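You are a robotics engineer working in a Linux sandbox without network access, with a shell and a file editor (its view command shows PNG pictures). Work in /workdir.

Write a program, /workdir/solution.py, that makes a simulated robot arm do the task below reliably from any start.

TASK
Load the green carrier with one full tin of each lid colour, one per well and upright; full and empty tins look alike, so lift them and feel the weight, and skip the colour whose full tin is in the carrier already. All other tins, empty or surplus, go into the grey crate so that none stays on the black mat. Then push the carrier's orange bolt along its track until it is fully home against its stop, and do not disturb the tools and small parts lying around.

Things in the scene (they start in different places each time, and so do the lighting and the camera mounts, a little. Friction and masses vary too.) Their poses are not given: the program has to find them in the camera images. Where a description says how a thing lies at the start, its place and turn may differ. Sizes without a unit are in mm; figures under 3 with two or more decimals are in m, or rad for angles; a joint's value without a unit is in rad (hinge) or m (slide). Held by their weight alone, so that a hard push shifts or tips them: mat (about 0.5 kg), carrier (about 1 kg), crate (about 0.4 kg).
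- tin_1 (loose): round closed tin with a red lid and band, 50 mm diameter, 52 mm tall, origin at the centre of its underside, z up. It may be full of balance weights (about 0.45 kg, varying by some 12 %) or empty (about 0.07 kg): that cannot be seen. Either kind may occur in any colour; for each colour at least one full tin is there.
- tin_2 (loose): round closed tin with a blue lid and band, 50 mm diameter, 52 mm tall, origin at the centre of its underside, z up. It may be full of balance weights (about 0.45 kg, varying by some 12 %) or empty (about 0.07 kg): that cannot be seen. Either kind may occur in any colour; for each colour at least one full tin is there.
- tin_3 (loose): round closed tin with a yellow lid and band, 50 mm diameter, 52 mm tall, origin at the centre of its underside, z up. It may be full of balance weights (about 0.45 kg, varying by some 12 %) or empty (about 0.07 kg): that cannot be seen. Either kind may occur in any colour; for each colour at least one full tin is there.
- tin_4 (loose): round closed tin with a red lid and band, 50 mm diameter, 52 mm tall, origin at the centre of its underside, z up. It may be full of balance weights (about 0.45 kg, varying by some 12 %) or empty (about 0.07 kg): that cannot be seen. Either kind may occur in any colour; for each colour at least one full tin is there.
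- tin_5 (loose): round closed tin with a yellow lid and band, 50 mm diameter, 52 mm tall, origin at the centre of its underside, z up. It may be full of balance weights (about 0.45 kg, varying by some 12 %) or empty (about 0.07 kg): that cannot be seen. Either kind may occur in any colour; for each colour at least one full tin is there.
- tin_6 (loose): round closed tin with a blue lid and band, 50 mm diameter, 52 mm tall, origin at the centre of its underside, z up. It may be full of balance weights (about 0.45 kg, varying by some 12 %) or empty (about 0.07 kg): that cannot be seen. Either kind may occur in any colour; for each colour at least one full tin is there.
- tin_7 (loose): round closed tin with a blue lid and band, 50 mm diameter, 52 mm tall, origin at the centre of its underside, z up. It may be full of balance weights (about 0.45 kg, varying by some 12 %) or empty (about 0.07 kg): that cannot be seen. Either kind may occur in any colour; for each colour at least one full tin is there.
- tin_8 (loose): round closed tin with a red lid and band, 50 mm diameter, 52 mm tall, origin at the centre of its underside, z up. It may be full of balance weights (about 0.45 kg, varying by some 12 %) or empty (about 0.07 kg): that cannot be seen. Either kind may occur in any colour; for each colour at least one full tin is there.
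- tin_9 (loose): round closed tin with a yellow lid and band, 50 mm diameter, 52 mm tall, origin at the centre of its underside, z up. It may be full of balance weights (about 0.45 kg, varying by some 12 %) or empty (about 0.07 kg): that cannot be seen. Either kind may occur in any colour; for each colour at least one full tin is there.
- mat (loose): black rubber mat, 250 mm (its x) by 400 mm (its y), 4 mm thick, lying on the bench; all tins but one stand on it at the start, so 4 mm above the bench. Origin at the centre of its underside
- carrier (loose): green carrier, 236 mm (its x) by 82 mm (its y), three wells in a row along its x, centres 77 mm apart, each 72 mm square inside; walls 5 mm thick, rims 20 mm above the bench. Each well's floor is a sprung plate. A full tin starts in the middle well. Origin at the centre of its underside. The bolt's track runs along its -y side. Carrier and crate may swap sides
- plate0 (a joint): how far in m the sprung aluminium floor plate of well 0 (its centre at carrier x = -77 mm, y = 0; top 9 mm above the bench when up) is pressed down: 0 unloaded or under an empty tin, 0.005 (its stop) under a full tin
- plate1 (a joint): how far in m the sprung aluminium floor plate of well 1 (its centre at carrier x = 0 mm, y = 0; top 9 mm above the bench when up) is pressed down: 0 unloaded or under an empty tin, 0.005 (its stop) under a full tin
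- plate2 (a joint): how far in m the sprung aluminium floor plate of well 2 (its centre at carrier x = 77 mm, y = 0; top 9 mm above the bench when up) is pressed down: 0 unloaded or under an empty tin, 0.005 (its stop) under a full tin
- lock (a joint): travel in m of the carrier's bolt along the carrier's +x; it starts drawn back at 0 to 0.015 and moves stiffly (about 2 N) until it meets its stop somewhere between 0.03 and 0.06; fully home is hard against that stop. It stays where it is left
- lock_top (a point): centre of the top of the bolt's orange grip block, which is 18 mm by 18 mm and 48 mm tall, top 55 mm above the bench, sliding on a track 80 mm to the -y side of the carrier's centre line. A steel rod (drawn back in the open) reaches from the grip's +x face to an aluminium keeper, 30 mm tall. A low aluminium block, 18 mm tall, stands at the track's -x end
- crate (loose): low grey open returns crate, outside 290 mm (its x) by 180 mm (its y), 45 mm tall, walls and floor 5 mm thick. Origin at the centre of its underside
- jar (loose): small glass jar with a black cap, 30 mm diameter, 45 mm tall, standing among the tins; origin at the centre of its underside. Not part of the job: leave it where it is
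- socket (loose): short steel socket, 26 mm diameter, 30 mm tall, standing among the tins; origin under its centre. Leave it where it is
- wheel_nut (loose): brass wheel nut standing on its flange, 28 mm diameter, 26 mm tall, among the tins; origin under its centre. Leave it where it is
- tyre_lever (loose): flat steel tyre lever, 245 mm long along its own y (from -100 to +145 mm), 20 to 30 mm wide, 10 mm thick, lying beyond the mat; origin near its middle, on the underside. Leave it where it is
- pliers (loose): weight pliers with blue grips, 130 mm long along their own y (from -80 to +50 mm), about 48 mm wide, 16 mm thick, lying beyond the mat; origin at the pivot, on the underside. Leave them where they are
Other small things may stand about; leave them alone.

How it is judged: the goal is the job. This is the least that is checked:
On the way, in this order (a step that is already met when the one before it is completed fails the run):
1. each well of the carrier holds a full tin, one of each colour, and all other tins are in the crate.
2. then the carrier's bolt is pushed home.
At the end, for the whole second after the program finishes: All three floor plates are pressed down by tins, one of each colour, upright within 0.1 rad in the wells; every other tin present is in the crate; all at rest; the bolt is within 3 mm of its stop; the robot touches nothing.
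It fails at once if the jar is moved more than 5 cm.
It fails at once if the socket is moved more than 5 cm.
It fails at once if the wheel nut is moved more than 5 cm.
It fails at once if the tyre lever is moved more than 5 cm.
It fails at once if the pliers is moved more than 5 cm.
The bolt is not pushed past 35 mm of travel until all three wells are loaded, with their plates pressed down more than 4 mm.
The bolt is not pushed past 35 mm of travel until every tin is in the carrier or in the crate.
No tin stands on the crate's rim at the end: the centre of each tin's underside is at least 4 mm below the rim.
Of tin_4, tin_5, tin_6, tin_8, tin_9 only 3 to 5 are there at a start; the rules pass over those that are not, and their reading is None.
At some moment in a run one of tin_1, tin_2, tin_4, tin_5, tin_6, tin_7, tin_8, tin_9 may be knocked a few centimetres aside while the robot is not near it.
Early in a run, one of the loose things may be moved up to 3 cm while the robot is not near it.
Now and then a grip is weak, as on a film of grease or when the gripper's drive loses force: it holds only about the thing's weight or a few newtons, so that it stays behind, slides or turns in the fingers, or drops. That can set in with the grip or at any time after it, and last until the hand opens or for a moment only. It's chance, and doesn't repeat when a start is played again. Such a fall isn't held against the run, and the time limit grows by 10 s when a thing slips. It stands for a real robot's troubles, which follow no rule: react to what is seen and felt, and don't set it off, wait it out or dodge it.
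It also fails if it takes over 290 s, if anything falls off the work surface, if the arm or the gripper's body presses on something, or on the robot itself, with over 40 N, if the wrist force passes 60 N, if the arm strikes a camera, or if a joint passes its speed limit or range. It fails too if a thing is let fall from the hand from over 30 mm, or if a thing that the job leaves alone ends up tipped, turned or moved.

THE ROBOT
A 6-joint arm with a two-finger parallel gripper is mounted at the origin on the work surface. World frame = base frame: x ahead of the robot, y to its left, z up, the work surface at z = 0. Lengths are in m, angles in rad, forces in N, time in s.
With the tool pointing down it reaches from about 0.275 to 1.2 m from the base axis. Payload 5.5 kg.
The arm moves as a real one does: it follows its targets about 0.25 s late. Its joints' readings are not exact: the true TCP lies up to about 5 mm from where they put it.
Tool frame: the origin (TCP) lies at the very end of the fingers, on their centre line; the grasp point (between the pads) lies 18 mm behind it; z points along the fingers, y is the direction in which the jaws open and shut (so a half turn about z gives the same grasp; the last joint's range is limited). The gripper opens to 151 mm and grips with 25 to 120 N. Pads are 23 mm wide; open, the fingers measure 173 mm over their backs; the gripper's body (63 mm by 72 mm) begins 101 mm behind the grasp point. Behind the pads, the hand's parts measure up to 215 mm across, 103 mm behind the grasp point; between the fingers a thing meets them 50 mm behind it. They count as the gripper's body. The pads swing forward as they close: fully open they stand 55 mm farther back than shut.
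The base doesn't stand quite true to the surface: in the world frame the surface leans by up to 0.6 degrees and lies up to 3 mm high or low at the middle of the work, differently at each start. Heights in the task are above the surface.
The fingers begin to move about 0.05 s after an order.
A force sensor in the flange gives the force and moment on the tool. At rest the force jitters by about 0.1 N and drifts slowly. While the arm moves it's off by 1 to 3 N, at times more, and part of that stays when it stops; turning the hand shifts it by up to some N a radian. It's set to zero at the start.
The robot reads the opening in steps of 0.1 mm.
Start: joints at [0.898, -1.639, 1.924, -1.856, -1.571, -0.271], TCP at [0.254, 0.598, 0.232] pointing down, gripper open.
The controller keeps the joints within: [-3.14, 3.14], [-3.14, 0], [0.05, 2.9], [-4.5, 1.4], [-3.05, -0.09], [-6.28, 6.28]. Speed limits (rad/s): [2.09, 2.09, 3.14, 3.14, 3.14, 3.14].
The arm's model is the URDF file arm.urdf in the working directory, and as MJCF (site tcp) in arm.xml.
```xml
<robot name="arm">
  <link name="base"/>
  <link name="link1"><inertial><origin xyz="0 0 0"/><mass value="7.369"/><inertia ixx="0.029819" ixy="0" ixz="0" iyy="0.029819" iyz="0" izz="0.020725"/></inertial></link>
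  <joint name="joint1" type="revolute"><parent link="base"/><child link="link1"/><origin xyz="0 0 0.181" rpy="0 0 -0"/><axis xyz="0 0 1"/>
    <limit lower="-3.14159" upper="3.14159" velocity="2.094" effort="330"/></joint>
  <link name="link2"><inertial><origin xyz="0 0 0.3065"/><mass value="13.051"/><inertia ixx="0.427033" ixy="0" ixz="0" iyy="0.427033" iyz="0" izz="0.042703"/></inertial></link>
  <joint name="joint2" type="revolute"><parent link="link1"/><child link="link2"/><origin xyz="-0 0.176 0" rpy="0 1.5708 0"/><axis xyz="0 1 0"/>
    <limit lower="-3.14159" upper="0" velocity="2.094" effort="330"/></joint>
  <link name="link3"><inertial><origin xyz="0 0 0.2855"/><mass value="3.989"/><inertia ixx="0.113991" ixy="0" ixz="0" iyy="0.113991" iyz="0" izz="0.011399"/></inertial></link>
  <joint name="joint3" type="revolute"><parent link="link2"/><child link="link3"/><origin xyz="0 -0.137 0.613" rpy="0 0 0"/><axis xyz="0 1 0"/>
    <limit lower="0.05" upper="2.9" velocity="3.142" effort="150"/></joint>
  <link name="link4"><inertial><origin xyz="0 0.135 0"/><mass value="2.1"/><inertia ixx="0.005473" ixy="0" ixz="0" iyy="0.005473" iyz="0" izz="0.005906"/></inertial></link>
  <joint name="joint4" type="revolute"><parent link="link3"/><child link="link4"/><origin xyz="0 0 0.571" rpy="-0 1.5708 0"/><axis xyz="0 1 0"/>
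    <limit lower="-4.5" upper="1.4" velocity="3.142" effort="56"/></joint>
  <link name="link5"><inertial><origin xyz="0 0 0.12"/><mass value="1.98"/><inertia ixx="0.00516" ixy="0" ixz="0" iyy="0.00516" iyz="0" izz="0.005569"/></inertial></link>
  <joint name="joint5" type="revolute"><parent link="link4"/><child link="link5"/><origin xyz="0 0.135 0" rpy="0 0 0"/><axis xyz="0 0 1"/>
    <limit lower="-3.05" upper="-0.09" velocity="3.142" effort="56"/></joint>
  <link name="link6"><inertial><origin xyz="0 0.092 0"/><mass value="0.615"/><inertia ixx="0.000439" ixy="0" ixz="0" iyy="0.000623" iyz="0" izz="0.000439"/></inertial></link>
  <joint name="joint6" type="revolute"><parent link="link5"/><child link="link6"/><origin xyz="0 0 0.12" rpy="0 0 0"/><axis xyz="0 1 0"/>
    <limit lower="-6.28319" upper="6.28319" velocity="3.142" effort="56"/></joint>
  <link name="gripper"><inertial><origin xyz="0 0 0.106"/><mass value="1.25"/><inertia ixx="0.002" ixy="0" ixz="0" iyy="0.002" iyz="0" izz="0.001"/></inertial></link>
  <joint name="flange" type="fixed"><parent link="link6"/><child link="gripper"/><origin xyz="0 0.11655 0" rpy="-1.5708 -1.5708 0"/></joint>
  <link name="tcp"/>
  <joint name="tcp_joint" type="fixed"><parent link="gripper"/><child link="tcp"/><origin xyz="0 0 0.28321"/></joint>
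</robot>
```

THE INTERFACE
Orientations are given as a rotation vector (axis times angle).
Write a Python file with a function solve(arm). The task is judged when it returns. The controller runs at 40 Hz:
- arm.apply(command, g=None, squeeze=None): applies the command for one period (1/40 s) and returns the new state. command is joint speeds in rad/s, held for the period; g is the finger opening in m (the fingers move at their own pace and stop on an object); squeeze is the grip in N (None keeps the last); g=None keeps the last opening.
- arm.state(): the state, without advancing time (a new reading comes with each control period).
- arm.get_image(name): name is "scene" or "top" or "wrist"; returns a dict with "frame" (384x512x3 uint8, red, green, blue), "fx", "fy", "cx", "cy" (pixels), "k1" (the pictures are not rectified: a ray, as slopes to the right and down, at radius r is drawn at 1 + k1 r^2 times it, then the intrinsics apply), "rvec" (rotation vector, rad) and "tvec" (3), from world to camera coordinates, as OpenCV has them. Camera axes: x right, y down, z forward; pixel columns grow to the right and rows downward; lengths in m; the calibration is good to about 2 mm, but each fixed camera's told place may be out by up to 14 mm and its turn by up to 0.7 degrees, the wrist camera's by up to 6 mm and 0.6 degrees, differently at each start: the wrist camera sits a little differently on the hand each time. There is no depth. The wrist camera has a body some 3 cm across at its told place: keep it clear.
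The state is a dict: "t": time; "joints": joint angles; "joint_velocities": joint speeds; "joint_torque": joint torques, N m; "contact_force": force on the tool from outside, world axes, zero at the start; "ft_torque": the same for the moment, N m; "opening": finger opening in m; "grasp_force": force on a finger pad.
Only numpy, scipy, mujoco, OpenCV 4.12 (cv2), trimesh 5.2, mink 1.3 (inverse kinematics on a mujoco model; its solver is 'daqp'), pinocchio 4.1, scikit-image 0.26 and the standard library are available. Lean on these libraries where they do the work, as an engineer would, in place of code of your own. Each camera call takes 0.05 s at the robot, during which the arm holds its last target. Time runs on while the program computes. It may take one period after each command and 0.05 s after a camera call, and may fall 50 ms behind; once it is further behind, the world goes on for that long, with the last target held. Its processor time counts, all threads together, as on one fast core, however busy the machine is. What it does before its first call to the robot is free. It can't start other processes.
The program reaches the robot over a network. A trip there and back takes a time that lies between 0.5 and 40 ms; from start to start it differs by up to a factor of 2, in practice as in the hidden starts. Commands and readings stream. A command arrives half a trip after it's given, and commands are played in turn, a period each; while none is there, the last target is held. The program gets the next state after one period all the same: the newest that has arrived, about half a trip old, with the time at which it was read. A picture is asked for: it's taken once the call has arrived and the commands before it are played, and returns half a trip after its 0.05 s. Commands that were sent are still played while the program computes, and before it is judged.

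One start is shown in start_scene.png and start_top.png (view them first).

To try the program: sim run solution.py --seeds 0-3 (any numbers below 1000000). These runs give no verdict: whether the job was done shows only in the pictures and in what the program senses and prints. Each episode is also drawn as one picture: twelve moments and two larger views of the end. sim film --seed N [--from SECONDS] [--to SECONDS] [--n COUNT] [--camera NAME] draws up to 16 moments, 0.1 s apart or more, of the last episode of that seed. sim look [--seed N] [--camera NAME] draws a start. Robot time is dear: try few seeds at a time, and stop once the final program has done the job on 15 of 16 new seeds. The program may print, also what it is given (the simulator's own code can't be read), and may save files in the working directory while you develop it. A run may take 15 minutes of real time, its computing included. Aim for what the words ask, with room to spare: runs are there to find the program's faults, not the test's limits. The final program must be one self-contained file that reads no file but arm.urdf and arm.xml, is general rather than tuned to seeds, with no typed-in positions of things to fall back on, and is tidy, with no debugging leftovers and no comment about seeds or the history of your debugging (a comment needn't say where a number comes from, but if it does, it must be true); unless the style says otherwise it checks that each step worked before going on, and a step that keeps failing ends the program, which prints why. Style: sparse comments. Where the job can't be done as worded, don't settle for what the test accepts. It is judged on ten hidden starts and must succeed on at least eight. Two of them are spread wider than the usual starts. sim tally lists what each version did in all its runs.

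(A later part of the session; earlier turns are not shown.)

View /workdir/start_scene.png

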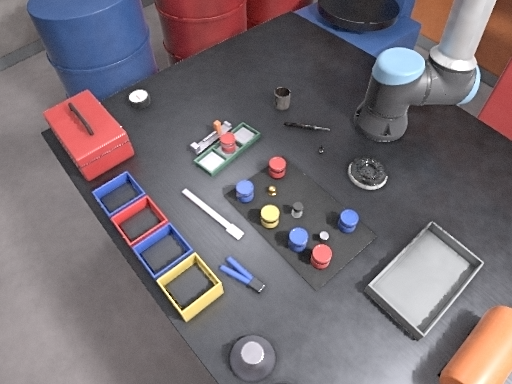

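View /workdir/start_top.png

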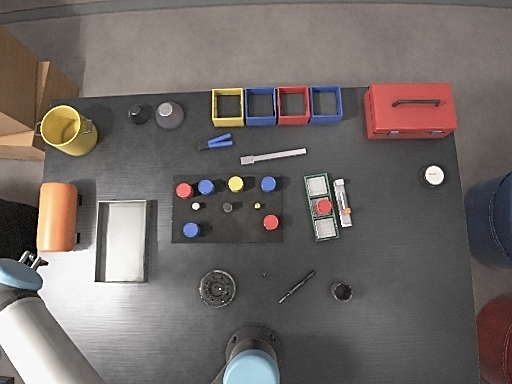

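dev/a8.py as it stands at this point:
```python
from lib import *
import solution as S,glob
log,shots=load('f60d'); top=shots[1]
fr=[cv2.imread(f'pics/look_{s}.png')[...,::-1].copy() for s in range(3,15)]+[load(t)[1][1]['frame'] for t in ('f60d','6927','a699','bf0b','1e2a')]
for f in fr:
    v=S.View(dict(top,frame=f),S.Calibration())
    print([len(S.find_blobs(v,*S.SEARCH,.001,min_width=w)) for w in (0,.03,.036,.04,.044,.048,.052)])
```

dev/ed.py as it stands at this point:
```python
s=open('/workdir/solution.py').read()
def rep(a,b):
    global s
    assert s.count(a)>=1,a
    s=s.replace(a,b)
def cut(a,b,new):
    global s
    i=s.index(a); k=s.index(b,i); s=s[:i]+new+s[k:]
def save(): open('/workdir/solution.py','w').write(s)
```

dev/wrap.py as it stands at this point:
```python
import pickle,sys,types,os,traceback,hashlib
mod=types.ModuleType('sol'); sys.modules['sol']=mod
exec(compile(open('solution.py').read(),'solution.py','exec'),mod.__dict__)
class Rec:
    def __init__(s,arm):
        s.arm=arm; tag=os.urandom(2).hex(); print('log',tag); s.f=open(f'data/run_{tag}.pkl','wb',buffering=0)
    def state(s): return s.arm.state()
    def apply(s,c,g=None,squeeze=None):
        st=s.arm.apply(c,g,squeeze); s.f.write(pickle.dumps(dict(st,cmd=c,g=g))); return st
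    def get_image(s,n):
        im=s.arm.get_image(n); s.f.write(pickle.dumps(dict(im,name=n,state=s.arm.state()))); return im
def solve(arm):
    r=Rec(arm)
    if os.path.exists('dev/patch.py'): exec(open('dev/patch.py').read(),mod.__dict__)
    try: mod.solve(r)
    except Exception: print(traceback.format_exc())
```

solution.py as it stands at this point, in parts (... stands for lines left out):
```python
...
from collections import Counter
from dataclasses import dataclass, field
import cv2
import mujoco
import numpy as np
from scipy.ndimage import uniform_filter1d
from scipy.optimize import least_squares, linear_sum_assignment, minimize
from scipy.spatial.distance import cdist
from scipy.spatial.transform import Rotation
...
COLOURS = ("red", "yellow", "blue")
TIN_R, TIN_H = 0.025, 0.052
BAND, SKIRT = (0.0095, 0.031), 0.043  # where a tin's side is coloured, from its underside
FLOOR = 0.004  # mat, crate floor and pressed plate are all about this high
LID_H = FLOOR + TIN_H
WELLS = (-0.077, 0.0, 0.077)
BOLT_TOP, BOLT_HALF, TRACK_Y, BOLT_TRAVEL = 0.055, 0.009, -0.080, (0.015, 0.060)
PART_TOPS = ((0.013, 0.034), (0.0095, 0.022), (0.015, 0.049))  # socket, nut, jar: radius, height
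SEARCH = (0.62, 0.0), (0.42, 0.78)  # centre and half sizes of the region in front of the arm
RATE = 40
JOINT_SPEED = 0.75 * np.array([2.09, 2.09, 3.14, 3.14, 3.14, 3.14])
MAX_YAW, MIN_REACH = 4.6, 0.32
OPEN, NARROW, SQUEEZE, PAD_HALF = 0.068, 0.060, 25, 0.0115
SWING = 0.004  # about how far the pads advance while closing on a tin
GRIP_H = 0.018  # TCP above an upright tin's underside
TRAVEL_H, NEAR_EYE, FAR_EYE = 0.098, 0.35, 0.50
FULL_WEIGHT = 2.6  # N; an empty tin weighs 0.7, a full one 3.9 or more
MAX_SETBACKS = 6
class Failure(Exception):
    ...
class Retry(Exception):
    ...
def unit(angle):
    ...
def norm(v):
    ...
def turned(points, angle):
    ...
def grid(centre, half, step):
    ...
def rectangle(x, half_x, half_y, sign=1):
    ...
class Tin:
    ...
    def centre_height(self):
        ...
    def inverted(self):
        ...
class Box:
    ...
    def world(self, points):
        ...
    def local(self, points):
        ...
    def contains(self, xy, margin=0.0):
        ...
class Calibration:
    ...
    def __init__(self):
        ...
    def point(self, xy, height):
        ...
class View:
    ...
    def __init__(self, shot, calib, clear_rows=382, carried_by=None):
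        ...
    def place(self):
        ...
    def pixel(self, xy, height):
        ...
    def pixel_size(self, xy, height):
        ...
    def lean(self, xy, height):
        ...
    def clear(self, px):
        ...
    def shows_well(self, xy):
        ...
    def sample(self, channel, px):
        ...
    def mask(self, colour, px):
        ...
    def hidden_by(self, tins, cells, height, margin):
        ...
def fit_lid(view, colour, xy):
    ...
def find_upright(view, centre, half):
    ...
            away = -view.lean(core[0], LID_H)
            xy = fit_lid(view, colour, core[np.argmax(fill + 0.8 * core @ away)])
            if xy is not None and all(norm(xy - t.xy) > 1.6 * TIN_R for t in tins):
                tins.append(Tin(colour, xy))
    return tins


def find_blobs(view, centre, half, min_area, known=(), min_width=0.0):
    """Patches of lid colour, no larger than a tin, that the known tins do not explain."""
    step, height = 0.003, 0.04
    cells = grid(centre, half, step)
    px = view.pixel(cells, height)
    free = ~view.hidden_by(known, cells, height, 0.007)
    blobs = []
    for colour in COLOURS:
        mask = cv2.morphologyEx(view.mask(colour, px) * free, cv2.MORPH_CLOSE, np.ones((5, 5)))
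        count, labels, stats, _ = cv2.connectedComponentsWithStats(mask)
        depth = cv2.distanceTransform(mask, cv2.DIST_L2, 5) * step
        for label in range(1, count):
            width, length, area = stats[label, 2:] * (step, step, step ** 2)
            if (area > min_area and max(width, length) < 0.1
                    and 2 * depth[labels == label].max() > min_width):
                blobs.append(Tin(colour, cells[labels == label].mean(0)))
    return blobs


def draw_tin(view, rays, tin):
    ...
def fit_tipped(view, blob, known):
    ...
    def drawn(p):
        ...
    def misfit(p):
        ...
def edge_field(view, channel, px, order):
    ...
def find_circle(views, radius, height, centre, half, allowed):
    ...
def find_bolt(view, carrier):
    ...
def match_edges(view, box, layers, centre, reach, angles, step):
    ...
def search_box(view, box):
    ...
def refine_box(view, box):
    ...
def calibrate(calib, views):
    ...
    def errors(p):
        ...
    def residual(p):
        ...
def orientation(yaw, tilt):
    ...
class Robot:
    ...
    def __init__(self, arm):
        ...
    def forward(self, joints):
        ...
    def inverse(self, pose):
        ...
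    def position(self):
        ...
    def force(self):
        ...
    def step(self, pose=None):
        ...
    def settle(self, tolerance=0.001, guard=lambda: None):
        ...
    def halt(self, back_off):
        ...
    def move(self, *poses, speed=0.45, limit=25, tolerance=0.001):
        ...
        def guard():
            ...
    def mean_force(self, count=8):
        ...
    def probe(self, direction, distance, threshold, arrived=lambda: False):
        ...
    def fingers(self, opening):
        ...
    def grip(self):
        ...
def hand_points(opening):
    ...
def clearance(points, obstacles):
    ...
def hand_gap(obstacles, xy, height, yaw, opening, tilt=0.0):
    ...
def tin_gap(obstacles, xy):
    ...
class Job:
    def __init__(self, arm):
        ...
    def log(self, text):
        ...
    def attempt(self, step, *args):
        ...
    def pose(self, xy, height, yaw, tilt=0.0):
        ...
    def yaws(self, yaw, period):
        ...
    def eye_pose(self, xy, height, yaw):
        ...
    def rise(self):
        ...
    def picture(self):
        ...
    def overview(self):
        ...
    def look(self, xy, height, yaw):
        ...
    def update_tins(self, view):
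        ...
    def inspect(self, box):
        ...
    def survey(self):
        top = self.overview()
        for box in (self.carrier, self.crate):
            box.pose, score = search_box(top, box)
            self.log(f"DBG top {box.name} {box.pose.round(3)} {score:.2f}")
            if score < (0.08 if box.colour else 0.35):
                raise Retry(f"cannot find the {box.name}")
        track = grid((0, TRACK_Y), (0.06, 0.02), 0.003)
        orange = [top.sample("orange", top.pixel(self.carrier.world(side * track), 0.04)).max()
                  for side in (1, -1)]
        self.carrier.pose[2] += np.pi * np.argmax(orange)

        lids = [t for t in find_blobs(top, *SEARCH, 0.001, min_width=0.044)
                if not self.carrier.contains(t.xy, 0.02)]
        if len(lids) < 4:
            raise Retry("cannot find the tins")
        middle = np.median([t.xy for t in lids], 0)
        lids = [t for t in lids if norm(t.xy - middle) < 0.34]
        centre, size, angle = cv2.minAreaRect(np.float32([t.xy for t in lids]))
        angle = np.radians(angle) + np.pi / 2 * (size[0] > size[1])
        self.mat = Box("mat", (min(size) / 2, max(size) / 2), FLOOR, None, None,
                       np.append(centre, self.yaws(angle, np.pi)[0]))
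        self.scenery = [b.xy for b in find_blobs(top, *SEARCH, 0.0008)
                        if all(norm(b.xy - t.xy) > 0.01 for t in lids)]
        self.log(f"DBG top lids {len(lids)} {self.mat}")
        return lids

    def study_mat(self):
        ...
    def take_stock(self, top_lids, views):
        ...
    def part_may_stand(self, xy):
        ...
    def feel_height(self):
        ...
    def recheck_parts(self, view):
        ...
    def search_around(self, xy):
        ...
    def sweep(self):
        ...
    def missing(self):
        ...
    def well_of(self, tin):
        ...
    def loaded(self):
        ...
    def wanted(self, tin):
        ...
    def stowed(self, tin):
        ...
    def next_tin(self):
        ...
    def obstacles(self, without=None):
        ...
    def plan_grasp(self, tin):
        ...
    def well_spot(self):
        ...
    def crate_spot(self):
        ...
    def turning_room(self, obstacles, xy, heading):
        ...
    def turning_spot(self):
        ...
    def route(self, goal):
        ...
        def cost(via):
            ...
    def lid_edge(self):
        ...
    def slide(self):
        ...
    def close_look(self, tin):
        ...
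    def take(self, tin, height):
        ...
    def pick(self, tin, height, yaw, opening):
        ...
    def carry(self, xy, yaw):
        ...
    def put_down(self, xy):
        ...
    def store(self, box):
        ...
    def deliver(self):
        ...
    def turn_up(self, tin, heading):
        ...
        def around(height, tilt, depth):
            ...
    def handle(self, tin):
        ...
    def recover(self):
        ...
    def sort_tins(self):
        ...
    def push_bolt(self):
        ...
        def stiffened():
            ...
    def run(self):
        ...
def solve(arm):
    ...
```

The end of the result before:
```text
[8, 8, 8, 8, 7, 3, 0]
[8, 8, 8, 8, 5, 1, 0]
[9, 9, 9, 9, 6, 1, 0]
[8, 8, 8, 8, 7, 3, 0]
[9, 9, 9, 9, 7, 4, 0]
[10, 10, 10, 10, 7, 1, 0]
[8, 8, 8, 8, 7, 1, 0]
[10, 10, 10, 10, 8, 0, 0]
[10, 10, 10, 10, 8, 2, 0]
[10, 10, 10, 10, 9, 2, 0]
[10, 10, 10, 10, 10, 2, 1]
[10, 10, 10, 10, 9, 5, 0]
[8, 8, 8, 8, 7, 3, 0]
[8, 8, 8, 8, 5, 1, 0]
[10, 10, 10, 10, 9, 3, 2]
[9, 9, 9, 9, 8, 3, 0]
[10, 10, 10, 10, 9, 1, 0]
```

```bash
cd /workdir; cat >> dev/a8.py <<'E'
rows=[]
for f in fr:
    v=S.View(dict(top,frame=f),S.Calibration())
    for b in S.find_blobs(v,*S.SEARCH,.001):
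        c=S.grid(b.xy,.05,.002); m=v.mask(b.colour,v.pixel(c,.04))
        n,lab=cv2.connectedComponents(m); P=c[lab==lab[25,25]] if lab[25,25] else c[m>0]
        e=4*np.sqrt(np.linalg.eigvalsh(np.cov(P.T)))
        rows.append((b.colour,b.xy.round(2),e.round(3),round(e[1]/e[0],2)))
rows.sort(key=lambda r:-r[3])
for r in rows[:24]: print(r)
print(min(r[2][0] for r in rows[17:]),max(r[2][1] for r in rows[17:]))
E
python dev/a8.py | tail -25
```

```text
('blue', array([0.74, 0.11]), array([0.048, 0.1  ]), np.float64(2.07))
('blue', array([0.71, 0.17]), array([0.049, 0.101]), np.float64(2.07))
('blue', array([0.73, 0.15]), array([0.047, 0.097]), np.float64(2.05))
('blue', array([0.71, 0.11]), array([0.047, 0.096]), np.float64(2.05))
('blue', array([0.69, 0.1 ]), array([0.046, 0.094]), np.float64(2.05))
('blue', array([0.73, 0.07]), array([0.046, 0.093]), np.float64(2.04))
('blue', array([0.67, 0.21]), array([0.048, 0.098]), np.float64(2.04))
('blue', array([0.65, 0.12]), array([0.048, 0.097]), np.float64(2.04))
('blue', array([0.68, 0.17]), array([0.047, 0.095]), np.float64(2.03))
('blue', array([0.68, 0.17]), array([0.047, 0.095]), np.float64(2.03))
('blue', array([0.7 , 0.14]), array([0.048, 0.098]), np.float64(2.03))
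('blue', array([0.69, 0.12]), array([0.048, 0.097]), np.float64(2.01))
('blue', array([0.72, 0.11]), array([0.048, 0.097]), np.float64(2.01))
('blue', array([0.67, 0.11]), array([0.048, 0.096]), np.float64(2.0))
('blue', array([0.75, 0.1 ]), array([0.048, 0.095]), np.float64(2.0))
('blue', array([0.75, 0.1 ]), array([0.048, 0.095]), np.float64(1.99))
('blue', array([0.7 , 0.12]), array([0.048, 0.095]), np.float64(1.99))
('yellow', array([0.46, 0.43]), array([0.048, 0.074]), np.float64(1.53))
('yellow', array([ 0.51, -0.36]), array([0.047, 0.067]), np.float64(1.43))
('yellow', array([0.46, 0.38]), array([0.051, 0.071]), np.float64(1.4))
('yellow', array([ 0.6 , -0.16]), array([0.044, 0.061]), np.float64(1.39))
('yellow', array([ 0.66, -0.14]), array([0.044, 0.059]), np.float64(1.35))
('yellow', array([ 0.43, -0.36]), array([0.049, 0.064]), np.float64(1.32))
('yellow', array([0.46, 0.39]), array([0.049, 0.065]), np.float64(1.31))
0.043 0.074
```

```bash
cd /workdir; python - <<'E'
import sys;sys.path.insert(0,'dev')
from ed import *
rep("min_width=0.0):","max_aspect=np.inf):")
rep('''        depth = cv2.distanceTransform(mask, cv2.DIST_L2, 5) * step
''','')
cut("            if (area > min_area and","    return blobs",'''            if area > min_area and max(width, length) < 0.1:
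                points = cells[labels == label]
                narrow, wide = np.linalg.eigvalsh(np.cov(points.T))
                if wide / (narrow + 1e-9) < max_aspect ** 2:
                    blobs.append(Tin(colour, points.mean(0)))
''')
rep("min_width=0.044","max_aspect=1.7")
save()
E
cat > dev/patch.py <<'E'
_f=Job.feel_height
def topple(self,t,n):
    for k in range(n):
        self.close_look(t)
        hs=np.arctan2(t.xy[1],t.xy[0])+np.pi/2+np.array([0,.3,-.3,.6,-.6])
        h=max(hs,key=lambda h:self.turning_room(self.obstacles(t),t.xy,h)) if k==0 else t.heading+np.pi
        print('TOPPLE',t,h,self.turning_room(self.obstacles(t),t.xy,h))
        t.tip=np.pi/2; self.turn_up(t,h); t.tip=t.tip or np.pi/2
        t=min(self.tins,key=lambda s:norm(s.xy-t.xy)); print('   now',t)
def feel_height(self):
    _f(self)
    L=[t for t in self.tins if not t.seated]
    room=lambda t:max(self.turning_room(self.obstacles(t),t.xy,h) for h in np.arctan2(t.xy[1],t.xy[0])+np.pi/2+np.array([0,.3,-.3,.6,-.6]))
    L.sort(key=lambda t:-room(t))
    W=[t for t in L if self.wanted(t)]
    U=[t for t in L if not self.wanted(t)]
    topple(self,W[0],1); topple(self,W[1],1)
    if U and room(U[0])>.004: topple(self,U[0],2)
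    for t in list(self.tins):
        if t.tip: self.tins.remove(t)
Job.feel_height=feel_height
E
sim run dev/wrap.py --seeds 4 | cut -c1-220 | grep -v "DBG yaw\|DBG crate\|DBG carrier\|hover"
```

```text
seed 4: stopped at 290.01 s: out of time (290.01 s, 6.85 s of it while the program computed)
  peaks (forces smoothed over 0.04 s; joint_speed as a share of its limit): {'wrist_N': 20.33, 'joint_speed': 0.74}
  printed:
    log 2ef7
       0.0 s  DBG top carrier [ 0.492  0.336 -0.105] 0.22
       0.0 s  DBG top crate [ 0.536 -0.344 -0.105] 0.72
       0.0 s  DBG top lids 6 Box(name='mat', half=(0.07999103516340256, 0.14999523758888245), rim=0.004, colour=None, pose=array([ 0.49810299, -0.00414491, -0.08470131]))
      10.5 s  DBG calib 0.11 [ 0.      0.0008 -0.0005 -0.0029 -0.0004 -0.0113] [-0.     -0.001  -0.0016 -0.0082 -0.0002  0.    ] [-0.0037 -0.0076 -0.0002]
      10.5 s  DBG calib 0.14 [ 0.0002  0.0009 -0.0004 -0.003  -0.0004 -0.0099] [-0.     -0.0006 -0.0003 -0.0087 -0.0001  0.    ] [-0.0029 -0.0048  0.0022]
      16.9 s  tins: {'red': 2, 'yellow': 3, 'blue': 2}; blue is loaded already
      16.9 s  DBG part [0.514 0.117] 0.89
      16.9 s  DBG part [ 0.504 -0.108] 0.83
      16.9 s  DBG part [0.514 0.006] 0.53
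      23.2 s  DBG touch 0.0055
    TOPPLE Tin(colour='red', xy=array([0.59213912, 0.08018641]), tip=0.0, heading=0.0, weight=None, seated=False, tries=0) 2.0053957411301515 0.014000000000000002
      39.6 s  DBG contact -0.0030 slide 0.0120
      44.2 s  DBG tipped Tin(colour='red', xy=array([0.59393923, 0.07803436]), tip=np.float64(1.4404706780372107), heading=np.float64(5.121407641441961), weight=None, seated=False, tries=0) 0.98
      44.2 s  red tin turned
       now Tin(colour='red', xy=array([0.59393923, 0.07803436]), tip=np.float64(1.4404706780372107), heading=np.float64(5.121407641441961), weight=None, seated=False, tries=0)
    TOPPLE Tin(colour='red', xy=array([0.43649439, 0.14730112]), tip=0.0, heading=0.0, weight=None, seated=False, tries=0) 1.8962598212706343 0.014000000000000002
      60.2 s  DBG contact -0.0028 slide 0.0120
      64.8 s  DBG tipped Tin(colour='red', xy=array([0.43856314, 0.14501843]), tip=np.float64(1.4491636274269868), heading=np.float64(5.024095024037973), weight=None, seated=False, tries=0) 0.97
      64.8 s  DBG tipped Tin(colour='red', xy=array([0.47557161, 0.24952065]), tip=np.float64(2.5134104504659076), heading=np.float64(1.8518397095051236), weight=None, seated=False, tries=0) 0.73
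      64.8 s  red tin turned
       now Tin(colour='red', xy=array([0.43856314, 0.14501843]), tip=np.float64(1.4491636274269868), heading=np.float64(5.024095024037973), weight=None, seated=False, tries=0)
    TOPPLE Tin(colour='blue', xy=array([ 0.57881248, -0.04789072]), tip=0.0, heading=0.0, weight=None, seated=False, tries=0) 1.7882447571841804 0.011620623464893638
      81.0 s  DBG contact -0.0025 slide 0.0120
      85.6 s  DBG tipped Tin(colour='blue', xy=array([ 0.58074842, -0.05044762]), tip=np.float64(1.4549429293941007), heading=np.float64(4.91334545497346), weight=None, seated=False, tries=0) 0.98
      85.6 s  blue tin turned
       now Tin(colour='blue', xy=array([ 0.58074842, -0.05044762]), tip=np.float64(1.4549429293941007), heading=np.float64(4.91334545497346), weight=None, seated=False, tries=0)
      87.2 s  DBG tipped Tin(colour='blue', xy=array([ 0.58041156, -0.04947468]), tip=np.float64(1.5369753749849093), heading=np.float64(4.9252120452403005), weight=None, seated=False, tries=0) 0.97
    TOPPLE Tin(colour='blue', xy=array([ 0.58041156, -0.04947468]), tip=np.float64(1.5369753749849093), heading=np.float64(4.9252120452403005), weight=None, seated=False, tries=0) 8.066804698830094 0.012731516761399969
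     101.4 s  DBG contact -0.0012 slide 0.0120
     106.0 s  blue tin turned
       now Tin(colour='yellow', xy=array([ 0.57026068, -0.14756658]), tip=0.0, heading=0.0, weight=None, seated=False, tries=0)
     113.7 s  yellow tin weighs 4.3 N DBG slide 0.0000
     121.1 s  DBG contact -0.0038 slide 0.0000
     124.9 s  DBG tipped Tin(colour='red', xy=array([0.4841087 , 0.26242624]), tip=np.float64(2.5826381663110647), heading=np.float64(3.071626654070003), weight=None, seated=False, tries=0) 0.69
     124.9 s  yellow tin is in the carrier DBG [0.0003 0.0007]
     133.4 s  yellow tin weighs 1.3 N DBG slide 0.0000
     139.5 s  DBG contact -0.0001 slide 0.0000
     142.7 s  yellow tin is in the crate DBG [0.     0.0003]
     144.9 s  DBG tipped Tin(colour='red', xy=array([0.59306461, 0.07635297]), tip=np.float64(1.3832944629949955), heading=np.float64(5.083778202034946), weight=None, seated=False, tries=0) 0.96
     151.3 s  yellow tin weighs 4.7 N DBG slide 0.0000
     158.1 s  DBG contact 0.0006 slide 0.0020
     160.8 s  yellow tin is in the crate DBG [-0.      0.0006]
     163.0 s  DBG tipped Tin(colour='red', xy=array([0.59365131, 0.07768704]), tip=np.float64(1.450733589581608), heading=np.float64(5.122439919073684), weight=None, seated=False, tries=0) 0.96
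     163.0 s  DBG tipped Tin(colour='red', xy=array([0.43703913, 0.1478135 ]), tip=np.float64(1.6317379844345659), heading=np.float64(5.02768689902747), weight=None, seated=False, tries=0) 0.97
     169.7 s  red tin weighs 4.7 N DBG slide 0.0000
     176.5 s  DBG contact -0.0019 slide 0.0120
     179.3 s  DBG tipped Tin(colour='red', xy=array([0.59236847, 0.0849395 ]), tip=np.float64(1.4450299243645763), heading=np.float64(4.462968950386534), weight=None, seated=False, tries=0) 0.98
     179.3 s  DBG tipped Tin(colour='red', xy=array([0.43760531, 0.14633756]), tip=np.float64(1.5392244576126342), heading=np.float64(5.055961712845617), weight=None, seated=False, tries=0) 0.99
     179.3 s  DBG tipped Tin(colour='blue', xy=array([0.72509625, 0.16592003]), tip=np.float64(0.7587012347299604), heading=np.float64(4.399106176868786), weight=None, seated=False, tries=0) 0.65
     181.2 s  DBG tipped Tin(colour='red', xy=array([0.43832234, 0.14521661]), tip=np.float64(1.458979066391517), heading=np.float64(5.050018858977442), weight=None, seated=False, tries=0) 0.95
     187.8 s  red tin weighs 5.4 N DBG slide 0.0000
     194.0 s  DBG contact -0.0019 slide 0.0120
     196.9 s  DBG tipped Tin(colour='red', xy=array([0.59356756, 0.0862016 ]), tip=np.float64(1.5148497378205485), heading=np.float64(4.4624680830022), weight=None, seated=False, tries=0) 0.99
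     196.9 s  DBG tipped Tin(colour='red', xy=array([0.43842591, 0.13835189]), tip=np.float64(1.4533782811474298), heading=np.float64(4.986222579217033), weight=None, seated=False, tries=0) 0.98
     196.9 s  DBG tipped Tin(colour='red', xy=array([0.47130629, 0.24387691]), tip=np.float64(2.4048469213509414), heading=np.float64(1.7003946942756367), weight=None, seated=False, tries=0) 0.74
     198.8 s  DBG tipped Tin(colour='red', xy=array([0.5928456 , 0.08630863]), tip=np.float64(1.5252339217104305), heading=np.float64(4.478477188691421), weight=None, seated=False, tries=0) 0.98
     200.7 s  DBG tipped Tin(colour='red', xy=array([0.59284257, 0.08769185]), tip=np.float64(1.6050653676344508), heading=np.float64(4.477352755561555), weight=None, seated=False, tries=0) 0.98
     215.3 s  DBG contact -0.0040 slide 0.0120
     220.0 s  DBG tipped Tin(colour='red', xy=array([0.43640048, 0.14086555]), tip=np.float64(1.637308326405729), heading=np.float64(4.987642405064123), weight=None, seated=False, tries=0) 0.97
     220.0 s  red tin turned
     227.8 s  red tin weighs 4.9 N DBG slide 0.0000
     235.5 s  DBG contact -0.0027 slide 0.0010
     239.3 s  red tin is in the carrier DBG [0.0005 0.0003]
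     241.0 s  DBG tipped Tin(colour='red', xy=array([0.43700912, 0.13869797]), tip=np.float64(1.5289627111383146), heading=np.float64(5.020842890399021), weight=None, seated=False, tries=0) 0.97
     247.7 s  red tin weighs 5.1 N DBG slide 0.0000
     255.8 s  DBG contact 0.0012 slide 0.0120
     259.2 s  DBG tipped Tin(colour='red', xy=array([ 0.48642218, -0.38833948]), tip=np.float64(1.5136354242610266), heading=np.float64(4.625914950409017), weight=None, seated=False, tries=0) 0.97
     259.2 s  red tin is in the crate DBG [-0.0009  0.0012]
     262.0 s  cannot find these tins: {'blue': 1}
     267.8 s  DBG tipped Tin(colour='blue', xy=array([ 0.57996378, -0.04867354]), tip=np.float64(2.9740362372250773), heading=np.float64(1.1293616907254114), weight=None, seated=False, tries=0) 0.88
     270.0 s  DBG tipped Tin(colour='blue', xy=array([ 0.58162569, -0.04934355]), tip=np.float64(3.0342553231826863), heading=np.float64(0.36681211440333905), weight=None, seated=False, tries=0) 0.91
     271.6 s  the blue tin is not where it was
     275.8 s  DBG tipped Tin(colour='blue', xy=array([ 0.58200854, -0.0462312 ]), tip=np.float64(2.901709094431736), heading=np.float64(1.6285966722846656), weight=None, seated=False, tries=0) 0.90
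     277.5 s  the blue tin is not where it was
     283.7 s  DBG tipped Tin(colour='red', xy=array([ 0.48680016, -0.3896083 ]), tip=np.float64(1.4334937711214648), heading=np.float64(4.640489782173057), weight=None, seated=False, tries=0) 0.97
     286.2 s  cannot find these tins: {'blue': 1}
seed 4 drawn, picture: /workdir/pics/film_11_4.png
1 run
```

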